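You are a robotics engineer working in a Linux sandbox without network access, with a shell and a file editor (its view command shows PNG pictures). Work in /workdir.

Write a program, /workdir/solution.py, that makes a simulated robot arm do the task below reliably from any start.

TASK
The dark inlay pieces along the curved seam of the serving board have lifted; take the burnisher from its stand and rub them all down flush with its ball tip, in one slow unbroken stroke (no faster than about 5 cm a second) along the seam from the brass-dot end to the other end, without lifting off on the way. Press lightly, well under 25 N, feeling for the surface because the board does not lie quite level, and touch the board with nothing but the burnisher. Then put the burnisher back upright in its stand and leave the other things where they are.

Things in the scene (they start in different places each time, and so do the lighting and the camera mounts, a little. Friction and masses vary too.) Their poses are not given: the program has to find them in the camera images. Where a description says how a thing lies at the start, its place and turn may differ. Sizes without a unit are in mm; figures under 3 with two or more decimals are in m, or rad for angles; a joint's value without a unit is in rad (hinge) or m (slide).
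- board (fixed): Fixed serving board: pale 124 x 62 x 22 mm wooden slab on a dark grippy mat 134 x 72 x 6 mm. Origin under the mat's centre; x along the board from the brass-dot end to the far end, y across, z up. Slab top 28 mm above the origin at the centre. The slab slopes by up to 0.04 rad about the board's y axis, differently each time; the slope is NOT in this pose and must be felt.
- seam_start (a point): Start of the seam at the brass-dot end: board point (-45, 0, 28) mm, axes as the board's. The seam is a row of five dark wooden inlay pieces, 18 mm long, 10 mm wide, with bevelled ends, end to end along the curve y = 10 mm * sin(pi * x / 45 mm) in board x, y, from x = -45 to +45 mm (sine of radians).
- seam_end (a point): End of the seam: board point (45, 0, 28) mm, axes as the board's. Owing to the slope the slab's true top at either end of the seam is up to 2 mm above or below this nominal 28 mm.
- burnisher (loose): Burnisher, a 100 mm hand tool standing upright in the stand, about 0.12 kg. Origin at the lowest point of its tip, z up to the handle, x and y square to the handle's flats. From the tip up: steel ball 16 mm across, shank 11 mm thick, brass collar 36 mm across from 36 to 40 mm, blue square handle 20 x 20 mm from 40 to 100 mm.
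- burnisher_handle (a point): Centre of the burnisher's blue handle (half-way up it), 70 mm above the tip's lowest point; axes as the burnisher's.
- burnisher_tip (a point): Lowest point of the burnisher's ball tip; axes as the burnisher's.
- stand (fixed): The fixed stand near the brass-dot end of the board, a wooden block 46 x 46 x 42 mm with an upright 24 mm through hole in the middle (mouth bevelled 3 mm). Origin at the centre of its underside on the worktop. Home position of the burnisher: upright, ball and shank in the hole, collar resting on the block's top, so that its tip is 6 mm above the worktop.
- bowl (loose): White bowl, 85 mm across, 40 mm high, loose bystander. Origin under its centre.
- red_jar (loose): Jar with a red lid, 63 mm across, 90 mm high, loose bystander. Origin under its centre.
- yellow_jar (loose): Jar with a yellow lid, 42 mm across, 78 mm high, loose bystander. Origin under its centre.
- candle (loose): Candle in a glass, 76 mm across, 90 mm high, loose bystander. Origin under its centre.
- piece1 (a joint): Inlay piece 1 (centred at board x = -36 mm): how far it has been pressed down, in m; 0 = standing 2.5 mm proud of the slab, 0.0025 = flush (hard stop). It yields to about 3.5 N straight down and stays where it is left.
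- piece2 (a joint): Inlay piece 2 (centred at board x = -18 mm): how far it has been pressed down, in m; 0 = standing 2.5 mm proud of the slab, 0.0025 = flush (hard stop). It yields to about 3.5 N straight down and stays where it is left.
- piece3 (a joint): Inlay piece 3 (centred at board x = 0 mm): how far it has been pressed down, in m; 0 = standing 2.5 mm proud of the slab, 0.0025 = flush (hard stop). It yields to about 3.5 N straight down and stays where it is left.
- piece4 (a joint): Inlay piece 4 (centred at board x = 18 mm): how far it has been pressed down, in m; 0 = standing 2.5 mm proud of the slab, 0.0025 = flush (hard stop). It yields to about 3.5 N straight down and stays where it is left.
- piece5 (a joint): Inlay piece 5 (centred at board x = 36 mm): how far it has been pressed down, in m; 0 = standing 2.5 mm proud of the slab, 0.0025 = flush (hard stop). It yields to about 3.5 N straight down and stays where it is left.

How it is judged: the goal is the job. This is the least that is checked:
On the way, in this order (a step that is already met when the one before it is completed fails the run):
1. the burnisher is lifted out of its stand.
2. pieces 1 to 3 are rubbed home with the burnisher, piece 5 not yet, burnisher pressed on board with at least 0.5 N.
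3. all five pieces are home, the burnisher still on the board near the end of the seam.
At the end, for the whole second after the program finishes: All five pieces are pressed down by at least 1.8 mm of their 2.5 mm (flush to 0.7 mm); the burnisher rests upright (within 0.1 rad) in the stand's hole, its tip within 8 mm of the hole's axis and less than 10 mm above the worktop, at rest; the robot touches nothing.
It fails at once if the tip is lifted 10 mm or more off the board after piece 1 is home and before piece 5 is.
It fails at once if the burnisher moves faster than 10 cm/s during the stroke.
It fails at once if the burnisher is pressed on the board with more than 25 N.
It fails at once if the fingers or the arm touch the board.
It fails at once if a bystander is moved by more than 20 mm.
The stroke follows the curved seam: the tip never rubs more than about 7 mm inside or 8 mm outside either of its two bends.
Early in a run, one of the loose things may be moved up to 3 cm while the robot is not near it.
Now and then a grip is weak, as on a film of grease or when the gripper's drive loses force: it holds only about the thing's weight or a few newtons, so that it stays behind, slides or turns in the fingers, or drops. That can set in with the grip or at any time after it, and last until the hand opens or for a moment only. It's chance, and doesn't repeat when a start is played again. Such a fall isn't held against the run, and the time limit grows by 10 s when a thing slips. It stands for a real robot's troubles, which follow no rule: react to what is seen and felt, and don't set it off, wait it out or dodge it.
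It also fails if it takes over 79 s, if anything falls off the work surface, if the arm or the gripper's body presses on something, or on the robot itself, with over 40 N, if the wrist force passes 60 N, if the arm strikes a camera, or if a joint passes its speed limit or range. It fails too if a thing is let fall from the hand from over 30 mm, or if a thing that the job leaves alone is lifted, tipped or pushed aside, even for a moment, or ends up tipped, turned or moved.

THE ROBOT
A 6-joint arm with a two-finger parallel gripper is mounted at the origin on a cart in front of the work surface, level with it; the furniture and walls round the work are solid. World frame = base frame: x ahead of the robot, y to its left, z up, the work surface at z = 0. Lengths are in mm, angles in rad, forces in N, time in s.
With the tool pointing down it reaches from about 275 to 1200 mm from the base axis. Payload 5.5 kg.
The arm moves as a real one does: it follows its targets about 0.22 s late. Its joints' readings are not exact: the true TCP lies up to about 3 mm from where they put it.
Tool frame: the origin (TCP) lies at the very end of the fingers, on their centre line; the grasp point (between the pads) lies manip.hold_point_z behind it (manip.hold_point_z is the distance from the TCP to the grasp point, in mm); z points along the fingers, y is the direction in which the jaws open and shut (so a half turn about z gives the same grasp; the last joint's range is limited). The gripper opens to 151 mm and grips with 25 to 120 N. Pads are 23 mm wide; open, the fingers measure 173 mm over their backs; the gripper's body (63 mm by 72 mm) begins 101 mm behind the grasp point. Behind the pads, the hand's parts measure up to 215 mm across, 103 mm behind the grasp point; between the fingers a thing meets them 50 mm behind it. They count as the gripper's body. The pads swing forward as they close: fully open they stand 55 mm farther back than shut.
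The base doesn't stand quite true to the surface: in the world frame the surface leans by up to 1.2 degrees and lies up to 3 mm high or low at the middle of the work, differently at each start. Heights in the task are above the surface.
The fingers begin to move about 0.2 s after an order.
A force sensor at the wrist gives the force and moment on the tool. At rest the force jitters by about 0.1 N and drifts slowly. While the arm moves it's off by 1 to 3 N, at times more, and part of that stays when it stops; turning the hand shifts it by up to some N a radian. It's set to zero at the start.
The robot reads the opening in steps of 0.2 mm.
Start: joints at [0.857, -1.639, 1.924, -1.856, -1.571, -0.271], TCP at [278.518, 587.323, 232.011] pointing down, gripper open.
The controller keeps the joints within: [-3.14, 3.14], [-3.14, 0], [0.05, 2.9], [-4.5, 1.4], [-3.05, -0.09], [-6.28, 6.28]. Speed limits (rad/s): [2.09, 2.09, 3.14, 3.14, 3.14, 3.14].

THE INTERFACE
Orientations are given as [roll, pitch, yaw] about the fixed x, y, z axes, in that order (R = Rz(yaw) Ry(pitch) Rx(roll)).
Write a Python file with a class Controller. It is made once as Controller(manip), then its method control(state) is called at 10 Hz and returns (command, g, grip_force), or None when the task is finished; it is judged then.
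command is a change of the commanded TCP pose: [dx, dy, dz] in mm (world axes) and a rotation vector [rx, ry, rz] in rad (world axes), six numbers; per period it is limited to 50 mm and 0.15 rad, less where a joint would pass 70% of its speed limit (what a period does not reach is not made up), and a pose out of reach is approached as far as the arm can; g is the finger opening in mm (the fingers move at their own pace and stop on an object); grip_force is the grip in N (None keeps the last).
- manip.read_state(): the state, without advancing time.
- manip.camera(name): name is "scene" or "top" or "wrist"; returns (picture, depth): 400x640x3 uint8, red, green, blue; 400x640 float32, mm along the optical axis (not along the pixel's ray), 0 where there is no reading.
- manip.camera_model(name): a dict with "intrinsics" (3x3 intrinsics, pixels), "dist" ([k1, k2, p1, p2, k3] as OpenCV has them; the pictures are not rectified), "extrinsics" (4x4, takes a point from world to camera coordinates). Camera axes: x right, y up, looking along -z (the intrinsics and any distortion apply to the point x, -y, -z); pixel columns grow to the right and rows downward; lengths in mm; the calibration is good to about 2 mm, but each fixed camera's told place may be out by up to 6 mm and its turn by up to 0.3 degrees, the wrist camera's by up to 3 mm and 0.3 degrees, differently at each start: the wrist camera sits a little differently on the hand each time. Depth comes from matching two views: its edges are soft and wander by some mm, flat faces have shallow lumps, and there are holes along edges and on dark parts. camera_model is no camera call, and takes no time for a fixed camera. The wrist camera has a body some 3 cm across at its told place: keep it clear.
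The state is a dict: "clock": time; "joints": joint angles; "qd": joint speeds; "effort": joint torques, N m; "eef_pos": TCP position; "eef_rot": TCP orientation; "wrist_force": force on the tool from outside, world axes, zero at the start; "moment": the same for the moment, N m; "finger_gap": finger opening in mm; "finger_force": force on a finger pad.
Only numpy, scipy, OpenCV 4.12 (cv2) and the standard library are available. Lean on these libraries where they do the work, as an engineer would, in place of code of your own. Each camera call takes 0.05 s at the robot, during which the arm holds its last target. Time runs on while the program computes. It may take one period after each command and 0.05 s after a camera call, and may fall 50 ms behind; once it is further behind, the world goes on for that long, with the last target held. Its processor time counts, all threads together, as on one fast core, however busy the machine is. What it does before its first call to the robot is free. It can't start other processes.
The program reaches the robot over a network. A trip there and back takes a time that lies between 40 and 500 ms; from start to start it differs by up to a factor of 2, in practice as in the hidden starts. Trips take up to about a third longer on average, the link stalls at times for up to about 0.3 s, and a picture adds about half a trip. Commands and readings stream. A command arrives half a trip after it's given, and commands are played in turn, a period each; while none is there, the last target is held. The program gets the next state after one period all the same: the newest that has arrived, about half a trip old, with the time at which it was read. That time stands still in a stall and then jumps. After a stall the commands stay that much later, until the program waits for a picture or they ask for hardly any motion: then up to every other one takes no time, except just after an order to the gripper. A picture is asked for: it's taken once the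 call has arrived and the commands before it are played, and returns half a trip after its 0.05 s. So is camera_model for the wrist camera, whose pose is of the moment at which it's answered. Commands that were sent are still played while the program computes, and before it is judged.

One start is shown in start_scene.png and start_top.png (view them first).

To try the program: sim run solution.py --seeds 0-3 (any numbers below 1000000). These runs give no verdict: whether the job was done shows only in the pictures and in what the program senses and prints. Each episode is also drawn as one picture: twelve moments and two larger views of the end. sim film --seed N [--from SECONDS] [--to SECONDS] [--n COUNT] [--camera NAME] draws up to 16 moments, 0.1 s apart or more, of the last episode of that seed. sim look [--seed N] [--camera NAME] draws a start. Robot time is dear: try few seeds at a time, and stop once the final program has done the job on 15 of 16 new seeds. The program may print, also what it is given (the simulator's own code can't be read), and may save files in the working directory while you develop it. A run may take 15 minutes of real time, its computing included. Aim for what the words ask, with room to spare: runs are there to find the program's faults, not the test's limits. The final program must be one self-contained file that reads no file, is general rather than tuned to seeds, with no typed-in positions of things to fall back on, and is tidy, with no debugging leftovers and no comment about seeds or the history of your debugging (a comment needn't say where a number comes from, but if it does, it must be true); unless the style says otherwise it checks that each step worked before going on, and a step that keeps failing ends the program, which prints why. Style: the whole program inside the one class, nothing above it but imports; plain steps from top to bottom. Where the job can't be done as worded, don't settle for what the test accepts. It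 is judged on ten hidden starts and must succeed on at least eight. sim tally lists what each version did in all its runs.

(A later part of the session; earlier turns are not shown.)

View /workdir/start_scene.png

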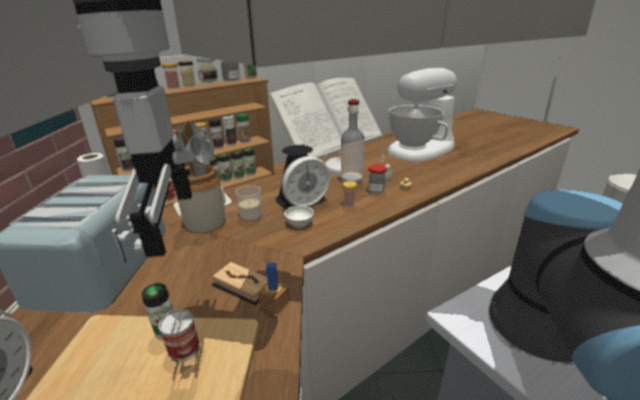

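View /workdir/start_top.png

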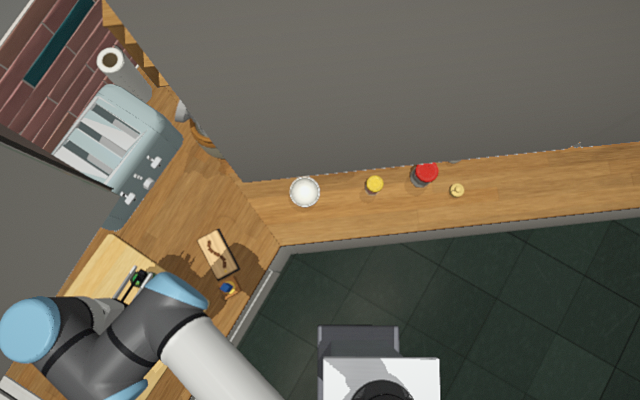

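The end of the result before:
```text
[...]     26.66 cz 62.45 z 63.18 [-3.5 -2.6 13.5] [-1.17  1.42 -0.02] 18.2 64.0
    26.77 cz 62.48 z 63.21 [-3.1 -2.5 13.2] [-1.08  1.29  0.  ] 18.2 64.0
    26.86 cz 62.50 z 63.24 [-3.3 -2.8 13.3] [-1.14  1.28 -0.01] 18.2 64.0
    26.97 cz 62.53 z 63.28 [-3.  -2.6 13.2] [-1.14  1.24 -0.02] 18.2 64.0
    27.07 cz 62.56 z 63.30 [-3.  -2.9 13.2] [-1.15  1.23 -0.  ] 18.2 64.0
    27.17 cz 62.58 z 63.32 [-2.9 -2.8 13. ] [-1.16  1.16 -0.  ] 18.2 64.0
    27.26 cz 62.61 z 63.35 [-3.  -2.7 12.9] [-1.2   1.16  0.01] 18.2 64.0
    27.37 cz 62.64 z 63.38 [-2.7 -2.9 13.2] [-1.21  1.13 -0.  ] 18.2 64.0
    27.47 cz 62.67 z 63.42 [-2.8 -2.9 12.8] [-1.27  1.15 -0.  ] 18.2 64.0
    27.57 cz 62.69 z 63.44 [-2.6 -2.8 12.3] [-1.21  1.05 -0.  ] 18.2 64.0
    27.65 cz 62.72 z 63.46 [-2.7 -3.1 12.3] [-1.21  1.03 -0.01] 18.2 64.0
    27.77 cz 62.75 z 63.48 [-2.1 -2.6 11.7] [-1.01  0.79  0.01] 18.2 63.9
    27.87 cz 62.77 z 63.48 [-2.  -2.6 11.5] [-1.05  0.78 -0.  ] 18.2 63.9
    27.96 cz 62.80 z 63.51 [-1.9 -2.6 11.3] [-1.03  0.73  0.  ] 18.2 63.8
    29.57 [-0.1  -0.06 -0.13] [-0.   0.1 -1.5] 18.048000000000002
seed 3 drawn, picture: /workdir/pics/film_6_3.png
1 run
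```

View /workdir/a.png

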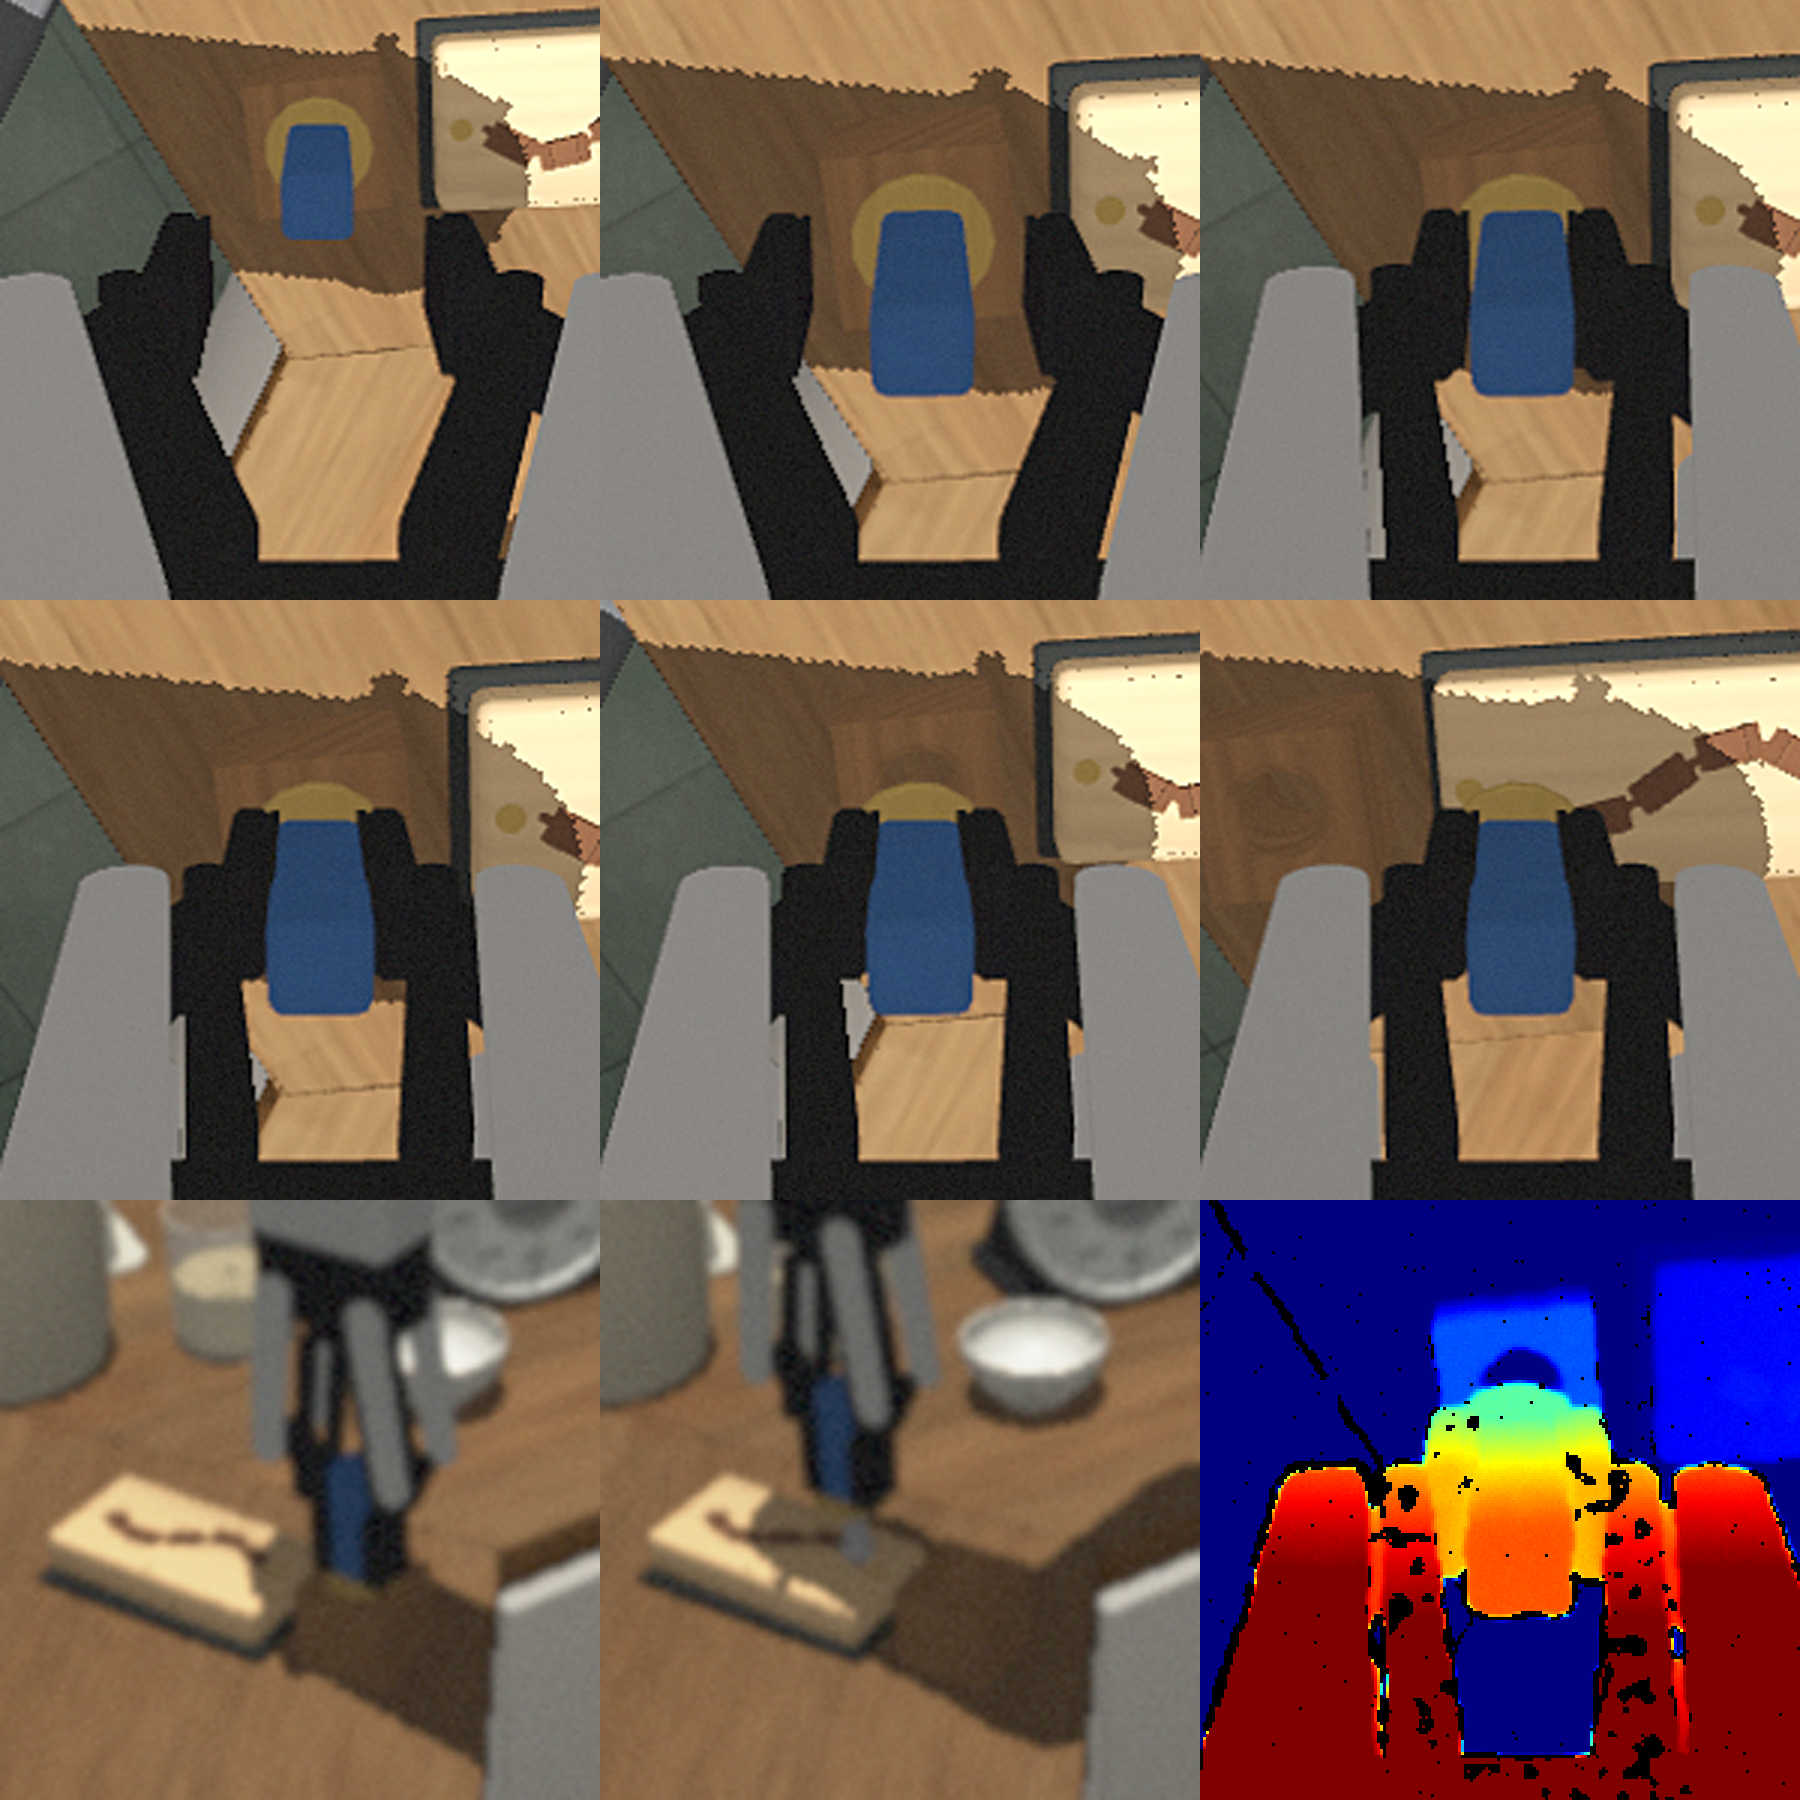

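```bash
cd /workdir; cat > solution.py <<'E'
import cv2
import numpy as np
from scipy.optimize import least_squares
from scipy.spatial.transform import Rotation


class Controller:
    """Takes the burnisher, rubs the inlay down in one stroke and puts the burnisher back.

    The job is a generator that yields one command a period. The hand always points
    down, its jaws along the board and its fingertips on the burnisher's collar.
    Lengths are in mm, forces in N.
    """

    PERIOD = 0.1
    UP = np.array([0.0, 0.0, 1.0])

    # The things.
    TOOL_LENGTH = 100.0
    COLLAR_TOP = 40.0          # above the tip
    COLLAR_RADIUS = 18.0
    HOME_HEIGHT = 6.0          # tip above the worktop, in the stand
    STAND_HEIGHT = 42.0
    SLAB_HEIGHT = 28.0
    SLAB_SIZE = (62.0, 124.0)
    SEAM_HALF = 45.0
    SEAM_SWING = 10.0
    PIECES = (-36.0, -18.0, 0.0, 18.0, 36.0)

    # The hand.
    OPEN = 50.0
    LOOSE = 24.0               # clear of the handle, fingertips over the collar
    GRIP = 45.0
    LIGHT_GRIP = 25.0
    SLIP = 2.0                 # shift of the tool in the hand that counts as a slip

    # The stroke.
    LANDING_X = -52.0          # bare slab just ahead of the first piece
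    PRESS = 9.0
    STIFFNESS = 13.0           # N for each mm commanded into the board
    STROKE_SPEED = 8.0

    def __init__(self, manip):
        self.manip = manip
        self.state = None
        self.target = None     # commanded TCP position
        self.yaw = None        # commanded turn of the hand
        self.gap = self.OPEN
        self.grip = self.GRIP
        self.zero = np.zeros(3)
        self.pixel_rays = {}
        self.home = None       # the tip's place in the stand
        self.board = None      # centre of the slab's top
        self.board_axes = None
        self.tip = None        # from the TCP to the tip, as last seen
        self.seated_tip = None  # the same with the fingertips on the collar
        self.tool_axis = self.UP
        self.steps = self.job()

    def control(self, state):
        self.state = state
        try:
            return next(self.steps, None)
        except RuntimeError as reason:
            print(f"Stopped: {reason}")
            return None

    # ------------------------------------------------------------------ the job

    def job(self):
        self.target = np.array(self.state["eef_pos"], float)
        self.yaw = float(self.state["eef_rot"][2])
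        yield from self.find_things()
        yield from self.take_burnisher()
        yield from self.bring_to_board()
        yield from self.rub_seam()
        yield from self.bring_to_stand()
        yield from self.put_in_stand()
        self.check_result()

    def find_things(self):
        """Find the work with a fixed camera, then measure it with the wrist camera."""
        top, slab = self.survey()
        heading = np.arctan2(slab[1] - top[1], slab[0] - top[0])
        yaw = self.nearest_yaw(heading + np.pi / 2, np.pi)
        yield from self.move(top + 40 * self.UP, 130, yaw)
        for _ in range(3):
            view = self.look("wrist")
            tool = self.find_burnisher(view, top)
            if tool is not None:
                self.home = tool[0]
                if self.find_board(view):
                    return
            yield from self.move(self.target + 15 * self.UP, 40)
        raise RuntimeError("the wrist camera cannot make out the burnisher and the seam")

    def take_burnisher(self):
        """Grip the handle with the fingertips on the collar and lift it out."""
        for _ in range(4):
            tip, yaw = self.see_standing()
            self.gap, self.grip = self.OPEN, self.GRIP
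            yield from self.move(tip + (self.TOOL_LENGTH + 10) * self.UP, 70,
                                 self.nearest_yaw(yaw, np.pi / 2), settle=False)
            yield from self.move(tip + (self.COLLAR_TOP + 5) * self.UP, 70)
            yield from self.fingers(self.LOOSE)
            yield from self.tare()
            yield from self.feel_down(2.0, 14)
            yield from self.move(self.state["eef_pos"] + 0.15 * self.UP, 10, settle=False)
            yield from self.fingers(0.0)
            if abs(self.state["finger_gap"] - 20) < 3:
                self.see_held()
                self.seated_tip = self.tip
                yield from self.move(self.over_stand(18) - self.tip, 45)
                if self.see_held() < self.SLIP and self.state["finger_force"] > self.grip / 2:
                    return
            print("The grip did not hold; gripping anew.")
            yield from self.put_in_stand()
        raise RuntimeError("the burnisher cannot be lifted out of its stand")

    def bring_to_board(self):
        landing = self.seam(self.LANDING_X) - self.tip
        yield from self.move(np.r_[landing[:2], self.target[2]], 60)
        slipped = self.see_held() > self.SLIP
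        yield from self.set_on_board(slipped)

    def set_on_board(self, slipped):
        """Lower the tip onto the slab by feel; after a slip, renew the grip there."""
        height = self.height_over_slab(self.target + self.tip)
        if height > 4:
            yield from self.move(self.target - (height - 3) * self.UP, 35)
            slipped |= self.see_held() > self.SLIP
        if not slipped:
            yield from self.tare()
        yield from self.feel_down(5.0, 10 + self.seated_tip[2] - self.tip[2])
        slipped |= self.see_held() > self.SLIP
        if slipped and abs(self.tip[2] - self.seated_tip[2]) < self.SLIP:
            # The fingertips on the collar keep the tool standing while the jaws part.
            print("The burnisher slid in the fingers; gripping anew on the board.")
            yield from self.fingers(self.LOOSE + 3)
            yield from self.fingers(0.0)
            self.see_held()

    def rub_seam(self):
        """Follow the seam, regulating the force; advance only while the force is right."""
        x = self.LANDING_X
        rise = rise_seen = self.target[2] - self.seam(x)[2]
        gap_seen = self.state["finger_gap"]
        clock = self.state["clock"]
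        deadline = clock + 30
        while x < self.SEAM_HALF:
            fresh = self.state["clock"] > clock
            clock = self.state["clock"]
            if clock > deadline:
                raise RuntimeError("the tip cannot be kept pressed on the seam")
            if fresh:
                excess = self.force()[2] - self.PRESS
                rise += 0.12 * excess / self.STIFFNESS
                pace = np.clip((5 - abs(excess)) / 2.5, 0, 1)
                stretch = np.linalg.norm(self.seam(x + 1) - self.seam(x))
                x += pace * self.STROKE_SPEED * self.PERIOD / stretch
            if abs(rise - rise_seen) > 1 or abs(self.state["finger_gap"] - gap_seen) > 1:
                self.see_held()
                rise_seen, gap_seen = rise, self.state["finger_gap"]
            goal = self.seam(x) + np.r_[-self.tip[:2], rise]
            yield self.command(self.target + np.clip(goal - self.target, -1.2, 1.2))
        yield from self.wait(5)

    def bring_to_stand(self):
        """Carry the tool back low over the seam, then up and across to the stand."""
        start = self.seam(self.LANDING_X)
        yield from self.lift_off_board(self.seam(self.SEAM_HALF)[2] + 6)
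        for share in self.ease(25):
            x = self.SEAM_HALF + share * (self.LANDING_X - self.SEAM_HALF)
            yield self.command(self.seam(x) + 6 * self.UP - self.tip)
        yield from self.move(start + 6 * self.UP - self.tip, 30)
        if self.see_held() > self.SLIP:
            yield from self.set_on_board(True)
        yield from self.lift_off_board(self.over_stand(8)[2])
        yield from self.move(self.over_stand(8) - self.tip, 60)

    def lift_off_board(self, tip_height):
        for _ in range(4):
            yield from self.move(np.r_[self.target[:2], tip_height - self.tip[2]], 25)
            if self.see_held() < self.SLIP:
                return
            yield from self.set_on_board(True)
        raise RuntimeError("the burnisher keeps sliding out of the fingers")

    def put_in_stand(self):
        """Lower the tool until its collar rests on the stand, let go and draw back."""
        self.grip = self.LIGHT_GRIP
        for above_home in (22, 3):
            self.see_held()
            lean = self.tool_axis * [1, 1, 0]
            # A leaning tool goes in along its own axis, and its collar lands early.
            goal = (self.home - (22 - above_home) * lean - self.tip
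                    + (above_home + self.COLLAR_RADIUS * np.linalg.norm(lean)) * self.UP)
            if goal[2] < self.target[2]:
                yield from self.move(goal, 30)
        self.see_held()
        if self.target[2] + self.tip[2] > self.home[2] + 1.5:
            yield from self.tare()
            yield from self.feel_down(2.0, 12)
            yield from self.move(self.state["eef_pos"], 10, settle=False)
        yield from self.fingers(self.OPEN)
        yield from self.move(np.r_[self.target[:2], self.home[2] + self.TOOL_LENGTH + 30], 80)

    def check_result(self):
        self.see_standing()
        view = self.look("wrist")
        if not self.find_board(view):
            raise RuntimeError("the seam cannot be seen for the last check")
        points = view["points"][view["valid"]]
        for number, x in enumerate(self.PIECES, 1):
            on_piece = np.linalg.norm(points[:, :2] - self.seam(x)[:2], axis=1) < 4
            if not np.median(self.height_over_slab(points[on_piece])) < 1.0:
                raise RuntimeError(f"inlay piece {number} still looks proud")
        print("Done: the inlay is flush and the burnisher is back in its stand.")

    # ------------------------------------------------------------------- places

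    def seam_y(self, x):
        return self.SEAM_SWING * np.sin(np.pi * x / self.SEAM_HALF)

    def seam(self, x):
        return self.board + self.board_axes @ [x, self.seam_y(x), 0.0]

    def height_over_slab(self, points):
        return (points - self.board) @ self.board_axes[:, 2]

    def over_stand(self, clearance):
        return self.home + (self.STAND_HEIGHT - self.HOME_HEIGHT + clearance) * self.UP

    def nearest_yaw(self, yaw, symmetry):
        return self.yaw + (yaw - self.yaw + symmetry / 2) % symmetry - symmetry / 2

    # ------------------------------------------------------------------- moving

    def command(self, position, yaw=None):
        turn = 0.0 if yaw is None else yaw - self.yaw
        change = np.r_[position - self.target, 0.0, 0.0, turn]
        self.target = np.array(position, float)
        self.yaw += turn
        return change, self.gap, self.grip

    def wait(self, periods):
        for _ in range(periods):
            yield self.command(self.target)

    @staticmethod
    def ease(periods):
        return (1 - np.cos(np.linspace(0, np.pi, periods + 1)[1:])) / 2

    def move(self, goal, speed, yaw=None, settle=True):
        """Move the TCP in a straight line at a mean speed; give up at an obstacle."""
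        start, start_yaw = self.target, self.yaw
        turn = 0.0 if yaw is None else yaw - start_yaw
        duration = max(np.linalg.norm(goal - start) / speed, abs(turn) / 0.6, 0.2)
        shares = self.ease(int(np.ceil(duration / self.PERIOD)))
        for share in np.r_[shares, np.ones(25)]:
            yield self.command(start + share * (goal - start), start_yaw + share * turn)
            if np.linalg.norm(self.force()) > 25:
                yield self.command(self.state["eef_pos"])
                raise RuntimeError("the hand or the burnisher ran into something")
            if share == 1 and (not settle or np.linalg.norm(self.state["eef_pos"] - goal) < 0.7):
                return
        raise RuntimeError("the arm does not reach its target")

    def fingers(self, gap):
        """Order an opening and wait until the fingers have come to rest."""
        self.gap = gap
        ordered = self.state["clock"]
        for _ in range(30):
            before = self.state
            yield from self.wait(1)
            if (self.state["clock"] > max(ordered + 0.65, before["clock"] + 0.05)
                    and abs(self.state["finger_gap"] - before["finger_gap"]) < 0.3
                    and abs(self.state["finger_gap"] - max(gap, 19.5)) < 2.5):
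                return
        if gap > 0:
            raise RuntimeError("the fingers do not reach their opening")

    def force(self):
        return self.state["wrist_force"] - self.zero

    def tare(self):
        readings = []
        for _ in range(3):
            yield from self.wait(1)
            readings.append(self.state["wrist_force"])
        self.zero = np.mean(readings, axis=0)

    def feel_down(self, force, reach):
        """Sink until something pushes back.

        The target never leads the measured height by more than a fraction of a
        millimetre, which bounds the force however late the readings come.
        """
        floor = self.target[2] - reach
        deadline = self.state["clock"] + 3 + reach
        while self.force()[2] < force:
            if self.target[2] < floor or self.state["clock"] > deadline:
                raise RuntimeError("no surface was felt where one was seen")
            height = max(self.target[2] - 0.3, self.state["eef_pos"][2] - 0.7)
            yield self.command(np.r_[self.target[:2], height])

    # ------------------------------------------------------------------- seeing

    def look(self, name):
        """Take a picture, with the world ray and the world point of every pixel."""
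        picture, depth = self.manip.camera(name)
        model = self.manip.camera_model(name)
        if name not in self.pixel_rays:
            pixels = np.indices(depth.shape, np.float32)[::-1].reshape(2, -1).T.copy()
            flat = cv2.undistortPoints(pixels[:, None], model["intrinsics"], model["dist"])[:, 0]
            self.pixel_rays[name] = np.c_[flat[:, 0], -flat[:, 1], -np.ones(len(flat))]
        pose = np.linalg.inv(model["extrinsics"])
        rays = (self.pixel_rays[name] @ pose[:3, :3].T).reshape(*depth.shape, 3)
        return {"rgb": cv2.split(picture.astype(np.float32)), "valid": depth > 0,
                "points": pose[:3, 3] + rays * depth[..., None],
                "rays": rays, "origin": pose[:3, 3], "model": model}

    @staticmethod
    def blobs(mask, width, area):
        """The patches of a mask that have at least this width and area, in pixels."""
        mask = cv2.medianBlur(mask.astype(np.uint8), 3)
        mask = cv2.morphologyEx(mask, cv2.MORPH_OPEN, np.ones((width, width)))
        count, labels, stats, _ = cv2.connectedComponentsWithStats(mask, connectivity=4)
        return [labels == i for i in range(1, count) if stats[i, cv2.CC_STAT_AREA] >= area]

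    def survey(self):
        """Rough places of the handle's top and of the slab beside it."""
        for name in ("top", "scene") * 2:
            view = self.look(name)
            red, green, blue = view["rgb"]
            points, valid = view["points"], view["valid"]
            mask = (blue > 1.4 * red + 8) & (blue > 1.15 * green) & (abs(points[..., 2] - 85) < 40)
            for blob in self.blobs(mask & valid, 1, 10):
                centre = np.median(points[blob & valid], axis=0)
                low = points[valid & (abs(points[..., 2]) < 14)]
                worktop = low[np.linalg.norm(low[:, :2] - centre[:2], axis=1) < 150, 2]
                if len(worktop) < 100:
                    continue
                foot = np.r_[centre[:2], np.median(worktop)]
                slab = self.find_slab(view, foot, 3)
                if slab is not None:
                    return (foot + (self.HOME_HEIGHT + self.TOOL_LENGTH) * self.UP,
                            np.median(points[slab & valid], axis=0))
        raise RuntimeError("no blue handle with a board beside it is in sight")

    def find_slab(self, view, foot, width):
        """Mask of the patch near the stand's foot that has the slab's height and size."""
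        offset = view["points"] - foot
        distance = np.hypot(offset[..., 0], offset[..., 1])
        level = (view["valid"] & (abs(offset[..., 2] - self.SLAB_HEIGHT) < 10)
                 & (distance > 36) & (distance < 220))
        best, least = None, 40.0
        for blob in self.blobs(level, width, 150):
            size = cv2.minAreaRect(offset[blob & level][:, :2].astype(np.float32))[1]
            misfit = np.abs(np.sort(size) - self.SLAB_SIZE).sum()
            if misfit < least:
                best, least = blob, misfit
        return best

    def find_board(self, view):
        """Fit the slab's plane to the depth and the seam's curve to the dark pieces."""
        slab = self.find_slab(view, self.home - self.HOME_HEIGHT * self.UP, 9)
        if slab is None:
            return False
        inner = cv2.erode(slab.astype(np.uint8), np.ones((11, 11))) > 0
        red, green, _ = view["rgb"]
        hue = green / (red + 1)  # unlike brightness, much the same in shadow
        dark = inner & (hue < np.mean(np.percentile(hue[inner], [6, 30])))
        bare = inner & view["valid"] & (cv2.dilate(dark.astype(np.uint8), np.ones((9, 9))) == 0)
        if dark.sum() < 300 or bare.sum() < 500:
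            return False

        wood = view["points"][bare]
        middle = np.median(wood, axis=0)
        design = np.c_[wood[:, :2] - middle[:2], np.ones(len(wood))]
        plane = least_squares(lambda p: design @ p - wood[:, 2], [0, 0, middle[2]], loss="soft_l1").x
        middle[2] = plane[2]
        normal = np.r_[-plane[:2], 1] / np.linalg.norm(np.r_[plane[:2], 1])

        rays = view["rays"][dark]
        reach = (middle + 1.5 * self.UP - view["origin"]) @ normal / (rays @ normal)
        inlay = (view["origin"] + rays * reach[:, None])[:, :2]

        def off_seam(pose):
            cos, sin = np.cos(pose[2]), np.sin(pose[2])
            x, y = ((inlay - pose[:2]) @ [[cos, -sin], [sin, cos]]).T
            return (y - self.seam_y(x)) / np.hypot(1, self.seam_y(x + 0.5) - self.seam_y(x - 0.5))

        # The stand is at the brass-dot end, so the board's x points away from it.
        away = inlay.mean(axis=0) - self.home[:2]
        fit = least_squares(off_seam, np.r_[inlay.mean(axis=0), np.arctan2(away[1], away[0])],
                            loss="soft_l1", f_scale=5)
        if np.mean(abs(fit.fun) < 6.5) < 0.9:
            return False
        along = np.array([np.cos(fit.x[2]), np.sin(fit.x[2])])
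        along = np.r_[along, along @ plane[:2]] / np.hypot(1, along @ plane[:2])
        self.board = np.r_[fit.x[:2], middle[2] + (fit.x[:2] - middle[:2]) @ plane[:2]]
        self.board_axes = np.c_[along, np.cross(normal, along), normal]
        return True

    def find_burnisher(self, view, near):
        """Fit the handle to the blue outline and its top's depth: (tip, axis, yaw) or None."""
        red, green, blue = view["rgb"]
        points, valid, model = view["points"], view["valid"], view["model"]
        blobs = [blob for blob in self.blobs((blue > 1.1 * red + 10) & (blue > green + 6), 3, 300)
                 if (blob & valid).any()
                 and np.linalg.norm(np.median(points[blob & valid], axis=0) - near) < 70]
        if not blobs:
            return None
        blob = max(blobs, key=np.count_nonzero)
        handle = points[(cv2.erode(blob.astype(np.uint8), np.ones((7, 7))) > 0) & valid]
        if len(handle) < 50:
            return None
        top = np.median(handle[handle[:, 2] > np.percentile(handle[:, 2], 85) - 3], axis=0)

        # The outline is compared by how far it extends in each direction.
        angles = np.linspace(0, 2 * np.pi, 72, endpoint=False)
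        directions = np.array([np.cos(angles), np.sin(angles)])
        extent = (np.argwhere(blob)[:, ::-1] @ directions).max(axis=0) + 0.2
        rounding = 3.0
        half = 10 - rounding
        corners = np.array([[x, y, z] for x in (-half, half) for y in (-half, half)
                            for z in (-rounding, rounding + self.COLLAR_TOP - self.TOOL_LENGTH)])
        to_camera = np.diag([1.0, -1.0, -1.0]) @ model["extrinsics"][:3]

        def misfit(pose):
            turn = Rotation.from_euler("xyz", pose[3:]).as_matrix()
            seen = (pose[:3] + corners @ turn.T) @ to_camera[:, :3].T + to_camera[:, 3]
            pixels = cv2.projectPoints(seen, np.zeros(3), np.zeros(3),
                                       model["intrinsics"], model["dist"])[0][:, 0]
            radii = rounding * model["intrinsics"][0, 0] / seen[:, 2:]
            return np.r_[(pixels @ directions + radii).max(axis=0) - extent,
                         10 * (top - pose[:3]) @ turn[:, 2]]

        fit = least_squares(misfit, np.r_[top, 0, 0, self.yaw], x_scale="jac", max_nfev=25)
        if np.sqrt(np.mean(fit.fun ** 2)) > 2:
            return None
        axis = Rotation.from_euler("xyz", fit.x[3:]).apply(self.UP)
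        return fit.x[:3] - self.TOOL_LENGTH * axis, axis, fit.x[5]

    def see_burnisher(self, near):
        for _ in range(3):
            tool = self.find_burnisher(self.look("wrist"), near)
            if tool is not None:
                return tool
        raise RuntimeError("the burnisher is not where it should be; it may have fallen")

    def see_standing(self):
        """Check that the burnisher stands in its stand; return its tip and its turn."""
        tip, axis, yaw = self.see_burnisher(self.home + self.TOOL_LENGTH * self.UP)
        if np.linalg.norm(tip - self.home) > 10 or np.linalg.norm(axis[:2]) > 0.12:
            raise RuntimeError("the burnisher does not stand upright in its stand")
        return tip, yaw

    def see_held(self):
        """Measure the tip's place in the hand; return how far it slid along the fingers."""
        tip, self.tool_axis, _ = self.see_burnisher(self.target + 30 * self.UP)
        if np.linalg.norm(self.tool_axis[:2]) > 0.45:
            raise RuntimeError("the burnisher has turned too far in the fingers")
        before, self.tip = self.tip, tip - self.manip.read_state()["eef_pos"]
        return 0.0 if before is None else abs(self.tip[2] - before[2])
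E
cat > wrap.py <<'E'

import pickle
Base=Controller
class Controller(Base):
    def __init__(s,m):
        s.log=[];s.views=[];s.phase='';s.tag=None
        for n in ('find_things','take_burnisher','bring_to_board','rub_seam','bring_to_stand','put_in_stand'):
            def w(f=getattr(s,n),n=n):
                s.phase=n;i=len(s.log);t=s.state['clock']
                yield from f()
                L=np.array([r[1:] for r in s.log[i:]])
                print('== %s %.1f-%.1f Fz %.1f..%.1f ff %.0f..%.0f'%(n,t,s.state['clock'],L[:,9].min(),L[:,9].max(),L[:,11].min(),L[:,11].max()), 'lead %.2f..%.2f'%tuple(np.percentile(L[:,6]-L[:,3],[0,100])) if n=='rub_seam' else '')
            setattr(s,n,w)
        super().__init__(m)
    def control(s,st):
        r=super().control(st)
        s.log.append([s.phase,st['clock'],*s.target,*st['eef_pos'],*s.force(),st['finger_gap'],st['finger_force']])
        if r is None:
            tag='none' if s.home is None else '%d_%d'%tuple(s.home[:2]);print('tag',tag,s.board)
            pickle.dump((s.log,s.views),open('d/r%s.pkl'%tag,'wb'))
        return s.inject(r)
    def inject(s,r): return r
    def look(s,n):
        v=super().look(n);s.last=v
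        if len(s.views)<5: s.views.append({k:(x.astype(np.float32) if k in('points','rays') else x) for k,x in v.items()}) if SAVE else 0
        return v
    def see_held(s):
        r=super().see_held()
        if VERB or r>.8: print('  held %.1f'%s.state['clock'],s.tip.round(1),s.tool_axis[:2].round(3),'slid %.1f gap %.1f ff %.0f'%(r,s.state['finger_gap'],s.state['finger_force']))
        return r
    def see_burnisher(s,n):
        s.lt=super().see_burnisher(n);return s.lt
    def check_result(s):
        try: super().check_result()
        finally:
            P=s.last['points'][s.last['valid']]
            print('end tip',(s.lt[0]-s.home).round(1),s.lt[1][:2].round(3),'proud',[round(float(np.median(s.height_over_slab(P[np.linalg.norm(P[:,:2]-s.seam(x)[:2],axis=1)<4]))),2) for x in s.PIECES])
E
(cat solution.py; echo "SAVE=1;VERB=1"; cat wrap.py) > dev.py; sim run dev.py --seeds 2,4
```

```text
seed 2: ran (52.48 s, 0.28 s of it while the program computed)
  peaks (forces smoothed over 0.04 s; joint_speed as a share of its limit): {'wrist_N': 11.24, 'joint_speed': 0.29}
  printed:
    == find_things 0.0-3.1 Fz -0.9..1.0 ff 0..0 
      held 11.1 [  0.5   1.  -41.2] [-0.008  0.002] slid 0.0 gap 18.6 ff 50
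      held 13.1 [  1.    0.7 -41.2] [-0.015  0.006] slid 0.0 gap 18.6 ff 49
    == take_burnisher 3.1-13.1 Fz -2.2..6.6 ff 0..50 
      held 14.7 [  1.    0.7 -41.2] [-0.015  0.007] slid 0.1 gap 18.6 ff 49
      held 16.3 [  1.2   0.9 -41.2] [-0.018  0.005] slid 0.0 gap 18.6 ff 49
      held 19.7 [  0.9   1.  -41.2] [-0.015  0.004] slid 0.0 gap 18.6 ff 50
    == bring_to_board 13.1-19.7 Fz -2.2..3.8 ff 49..49 
    == rub_seam 19.7-34.7 Fz 6.1..11.4 ff 49..51 lead 0.37..0.61
      held 35.6 [  1.1   0.8 -41.2] [-0.016  0.008] slid 0.1 gap 18.6 ff 48
      held 38.9 [  0.5   0.7 -41.2] [-0.008  0.008] slid 0.0 gap 18.6 ff 48
      held 40.3 [  1.1   0.8 -41.2] [-0.015  0.008] slid 0.0 gap 18.6 ff 48
    == bring_to_stand 34.7-41.9 Fz -0.6..8.0 ff 48..49 
      held 41.9 [  0.8   0.6 -41.2] [-0.012  0.008] slid 0.0 gap 18.6 ff 48
      held 43.4 [  0.6   0.6 -41.1] [-0.01   0.009] slid 0.1 gap 19.4 ff 18
      held 44.9 [  0.8   0.6 -41.1] [-0.012  0.008] slid 0.0 gap 19.4 ff 18
    == put_in_stand 41.9-50.4 Fz -0.4..7.2 ff 0..48 
    Done: the inlay is flush and the burnisher is back in its stand.
    end tip [ 0.8 -0.5  0.2] [-0.015  0.017] proud [-0.07, -0.04, 0.24, 0.06, 0.02]
    tag 429_349 [520.80441163 390.83705704  27.9900648 ]
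seed 4: ran (59.18 s, 0.22 s of it while the program computed)
  peaks (forces smoothed over 0.04 s; joint_speed as a share of its limit): {'wrist_N': 10.83, 'joint_speed': 0.33}
  printed:
    == find_things 0.0-2.2 Fz -1.9..1.3 ff 0..0 
      held 8.8 [ -0.4   0.5 -42.8] [-0.011  0.025] slid 0.0 gap 20.0 ff 4
      held 10.9 [ -1.    1.1 -96.6] [-0.01   0.031] slid 53.7 gap 19.8 ff 4
    The grip did not hold; gripping anew.
      held 10.9 [ -1.    1.1 -96.6] [-0.01   0.032] slid 0.1 gap 19.8 ff 4
      held 10.9 [ -1.    1.1 -96.7] [-0.01   0.031] slid 0.0 gap 19.8 ff 4
      held 10.9 [ -1.    1.1 -96.7] [-0.01   0.031] slid 0.0 gap 19.8 ff 4
    == put_in_stand 10.9-13.6 Fz -1.4..2.1 ff 0..27 
      held 19.6 [ -0.7   0.3 -43.1] [-0.008  0.03 ] slid 53.6 gap 18.6 ff 45
      held 21.6 [ -0.4   0.2 -43.2] [-0.012  0.031] slid 0.1 gap 18.6 ff 45
    == take_burnisher 2.2-21.6 Fz -2.0..15.2 ff 0..46 
      held 23.2 [ -0.2   0.  -43.1] [-0.014  0.034] slid 0.1 gap 18.6 ff 45
      held 24.8 [ -0.3   0.1 -43.1] [-0.013  0.032] slid 0.0 gap 18.6 ff 45
      held 27.7 [ -0.3   0.2 -43.1] [-0.013  0.031] slid 0.0 gap 18.6 ff 46
    == bring_to_board 21.6-27.7 Fz -2.1..4.1 ff 45..46 
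    == rub_seam 27.7-42.4 Fz 5.5..11.5 ff 46..47 lead 0.51..0.70
      held 43.1 [ -0.4   0.2 -43.2] [-0.012  0.031] slid 0.1 gap 18.6 ff 45
      held 46.1 [ -0.3   0.1 -43.1] [-0.013  0.032] slid 0.1 gap 18.6 ff 45
      held 47.5 [ -0.3   0.1 -43.1] [-0.013  0.032] slid 0.0 gap 18.6 ff 45
    == bring_to_stand 42.4-49.2 Fz -0.7..8.4 ff 45..47 
      held 49.2 [ -0.8   0.3 -43.1] [-0.007  0.03 ] slid 0.0 gap 18.6 ff 45
      held 50.7 [ -0.3   0.2 -43.1] [-0.014  0.032] slid 0.0 gap 18.6 ff 45
      held 52.1 [ -0.7   0.3 -43.1] [-0.008  0.031] slid 0.0 gap 18.6 ff 45
    == put_in_stand 49.2-57.2 Fz -0.7..7.1 ff 0..46 
    end tip [-0.2 -0.7  0.2] [-0.004  0.036] proud [0.39, 0.14, 0.31, 0.32, 0.12]
    Stopped: the seam cannot be seen for the last check
    tag 367_441 [467.39708821 471.79341712  26.19378734]
seed 2 drawn, picture: /workdir/pics/film_8_2.png
seed 4 drawn, picture: /workdir/pics/film_8_4.png
2 run
```

View /workdir/pics/film_8_4.png

```bash
cd /workdir; cat > pl.py <<'E'
import pickle,sys,numpy as np
np.set_printoptions(suppress=True,precision=2,linewidth=150)
L=pickle.load(open('d/r%s.pkl'%sys.argv[1],'rb'))[0]
for r in L[::int(sys.argv[4]) if len(sys.argv)>4 else 1]:
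    if float(sys.argv[2])<=r[1]<=float(sys.argv[3]): print(np.array(r[1:]))
E
python3 pl.py 367_441 16.5 20.3; echo; python3 pl.py 429_349 44 50 2
```

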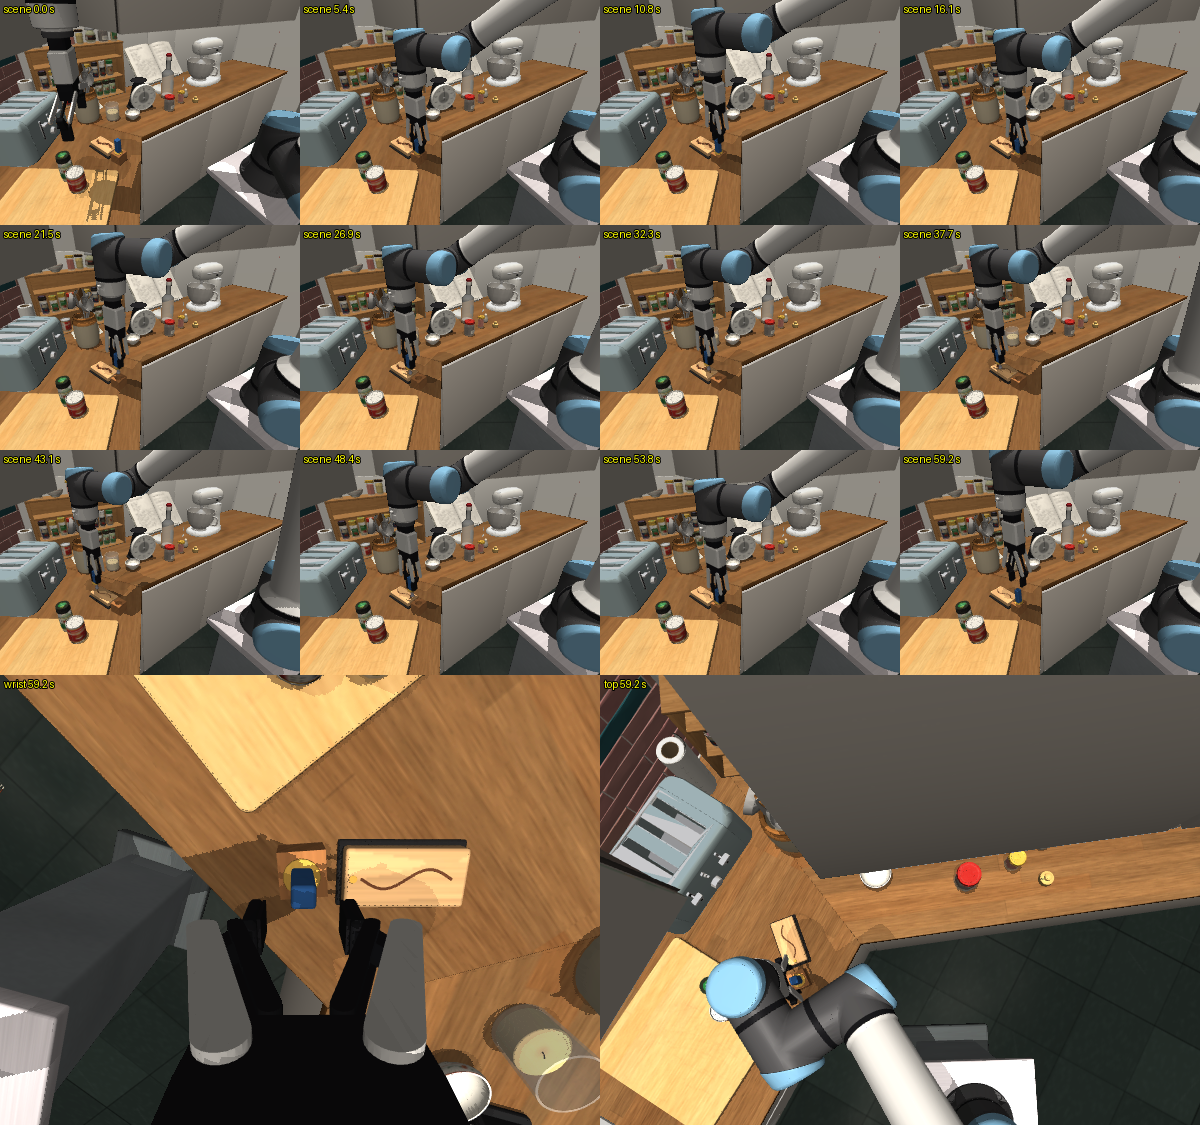

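```text
[ 16.6  366.79 441.68  51.19 366.79 441.68  51.2   -0.14  -0.13   0.16  24.     0.  ]
[ 16.68 366.79 441.68  50.89 366.8  441.69  51.2    0.05   0.06   0.04  24.     0.  ]
[ 16.79 366.79 441.68  50.59 366.81 441.7   51.21  -0.11   0.11  -0.04  24.     0.  ]
[ 16.89 366.79 441.68  50.5  366.8  441.68  51.2   -0.06  -0.08   0.02  24.     0.  ]
[ 17.   366.79 441.68  50.41 366.8  441.7   51.11  -0.1    0.07   0.03  24.     0.  ]
[ 17.09 366.79 441.68  50.24 366.81 441.69  50.94   0.02   0.12  -0.02  24.     0.  ]
[ 17.19 366.79 441.68  50.04 366.79 441.69  50.74  -0.04   0.04   0.04  24.     0.  ]
[ 17.29 366.79 441.68  49.89 366.8  441.68  50.59  -0.08  -0.03   0.04  24.     0.  ]
[ 17.4  366.79 441.68  49.75 366.8  441.69  50.45   0.05   0.01   0.06  24.     0.  ]
[ 17.48 366.79 441.68  49.61 366.81 441.69  50.31   0.11   0.01   0.02  24.     0.  ]
[ 17.6  366.79 441.68  49.41 366.8  441.68  50.11   0.15  -0.02  -0.04  24.     0.  ]
[ 17.7  366.79 441.68  49.26 366.8  441.69  49.96   0.18   0.2   -0.09  24.     0.  ]
[ 17.8  366.79 441.68  49.1  366.79 441.69  49.8    0.1    0.1   -0.02  24.     0.  ]
[ 17.89 366.79 441.68  48.96 366.79 441.69  49.66   0.1    0.25  -0.04  24.     0.  ]
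[ 17.99 366.79 441.68  48.79 366.8  441.69  49.49   0.21   0.19  -0.16  24.     0.  ]
[ 18.1  366.79 441.68  48.62 366.8  441.69  49.32   0.08  -0.01  -0.03  24.     0.  ]
[ 18.2  366.79 441.68  48.47 366.8  441.69  49.17   0.2   -0.04  -0.06  24.     0.  ]
[ 18.3  366.79 441.68  48.31 366.8  441.68  49.01  -0.02  -0.2   -0.29  24.     0.  ]
[ 18.4  366.79 441.68  48.15 366.81 441.68  48.85   0.09  -0.11  -0.09  24.     0.  ]
[ 18.5  366.79 441.68  47.99 366.8  441.69  48.69   0.05  -0.04  -0.08  24.     0.  ]
[ 18.6  366.79 441.68  47.82 366.79 441.68  48.52   0.07  -0.01  -0.17  24.     0.  ]
[ 18.7  366.81 441.69  48.19 366.82 441.7   48.41  -0.79  -0.52   2.33  24.     1.24]
[ 18.79 366.82 441.7   48.56 366.9  441.76  48.37  -1.08  -0.65   4.05  24.     2.07]
[ 18.9  366.82 441.7   48.56 367.01 441.84  48.33  -1.41  -0.98   5.98  24.     3.01]
[ 19.   366.82 441.7   48.56 367.03 441.85  48.35  -0.98  -0.64   4.8   24.     2.41]
[ 19.08 366.82 441.7   48.56 366.99 441.83  48.41   0.21   0.08   1.58  24.     0.79]
[ 19.18 366.82 441.7   48.56 366.93 441.76  48.48   0.14   0.2    0.04  24.     0.11]
[ 19.29 366.82 441.7   48.56 367.27 442.    48.94   0.14   0.01   4.47  18.62  45.81]
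[ 19.4  366.82 441.7   48.56 367.24 441.98  48.95   0.54   0.52   3.99  18.62  45.52]
[ 19.49 366.82 441.7   48.56 367.24 441.98  48.95   0.7    0.51   3.78  18.62  45.41]
[ 19.6  366.85 441.7   49.35 367.24 441.97  48.95   0.67   0.63   3.64  18.62  45.38]
[ 19.99 366.93 441.68  51.68 367.23 441.98  48.95   0.78   0.63   3.61  18.62  45.39]
[ 20.1  367.06 441.65  55.42 367.23 441.96  48.98   0.86   0.75   2.47  18.62  45.22]
[ 20.2  367.23 441.62  60.33 366.96 441.76  49.12   0.18   0.03  -1.47  18.62  44.98]
[ 20.29 367.43 441.58  66.15 366.73 441.57  49.95   0.09  -0.09  -1.84  18.62  45.03]

[ 44.06 429.02 349.11  53.16 428.59 349.2   67.88  -0.15   0.07   0.11  19.39  17.95]
[ 44.27 429.1  349.08  49.56 428.72 349.2   65.98  -0.24   0.22   0.5   19.39  17.95]
[ 44.47 429.1  349.08  49.56 428.83 349.16  59.85  -0.15   0.1    0.05  19.39  17.95]
[ 44.67 429.1  349.08  49.56 428.89 349.06  53.21  -0.19   0.2   -0.36  19.39  17.95]
[ 44.87 429.1  349.08  49.56 428.94 349.03  50.23  -0.29   0.31   0.12  19.39  17.95]
[ 45.4  429.1  349.08  49.56 429.   349.04  49.48  -0.26   0.11   0.1   19.39  17.95]
[ 45.62 429.1  349.08  48.96 429.   349.04  49.47   0.    -0.03   0.02  19.39  17.95]
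[ 45.82 429.1  349.08  48.7  429.01 349.05  49.4    0.01   0.06   0.07  19.39  17.95]
[ 46.02 429.1  349.08  48.3  429.01 349.05  49.    -0.02  -0.03  -0.02  19.39  17.95]
[ 46.23 429.1  349.08  47.93 429.   349.04  48.63   0.14   0.06  -0.14  19.39  17.95]
[ 46.42 429.1  349.08  47.57 428.99 349.04  48.27   0.09  -0.09   0.    19.39  17.95]
[ 46.61 429.1  349.08  47.24 429.   349.04  47.94   0.03  -0.1   -0.14  19.39  17.95]
[ 46.82 429.1  349.08  46.86 429.   349.04  47.56  -0.04   0.01  -0.14  19.39  17.95]
[ 47.02 429.1  349.08  46.52 429.01 349.04  47.22   0.22  -0.17  -0.11  19.39  17.95]
[ 47.22 429.1  349.08  46.16 429.01 349.04  46.86  -0.02  -0.11  -0.2   19.39  17.95]
[ 47.42 429.1  349.08  45.8  429.   349.04  46.5    0.12  -0.2   -0.06  19.39  17.95]
[ 47.62 429.1  349.08  45.44 429.01 349.04  46.14   0.01  -0.19  -0.1   19.39  17.95]
[ 47.83 429.13 349.09  45.6  429.15 349.09  45.92  -0.64  -0.71   3.5   19.39  18.02]
[ 48.02 429.15 349.09  45.92 429.37 349.18  45.81  -1.31  -0.89   7.22  19.58  18.18]
[ 48.22 429.15 349.09  45.92 429.39 349.19  45.86   0.63   0.19   2.37  19.58  16.56]
[ 48.41 429.15 349.09  45.92 429.18 349.09  45.88   0.2   -0.1    1.2   28.61   0.  ]
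[ 48.62 429.15 349.09  45.92 429.15 349.1   45.92   0.17  -0.05   1.13  49.92   0.  ]
[ 48.83 429.15 349.09  51.91 429.15 349.08  45.93   0.19  -0.14   1.16  49.92   0.  ]
[ 49.02 429.15 349.09  68.25 429.09 349.06  46.34   0.17  -0.02   1.05  49.92   0.  ]
[ 49.23 429.15 349.09  90.57 429.05 349.05  52.24  -0.14  -0.16   0.5   49.92   0.  ]
[ 49.42 429.15 349.09 112.9  429.15 349.09  65.98   0.58   0.28   0.77  49.92   0.  ]
[ 49.62 429.15 349.09 129.24 429.32 349.15  86.44   0.32   0.09   0.96  49.92   0.  ]
[ 49.83 429.15 349.09 135.22 429.41 349.2  108.79   0.3    0.22   1.45  49.92   0.  ]
```

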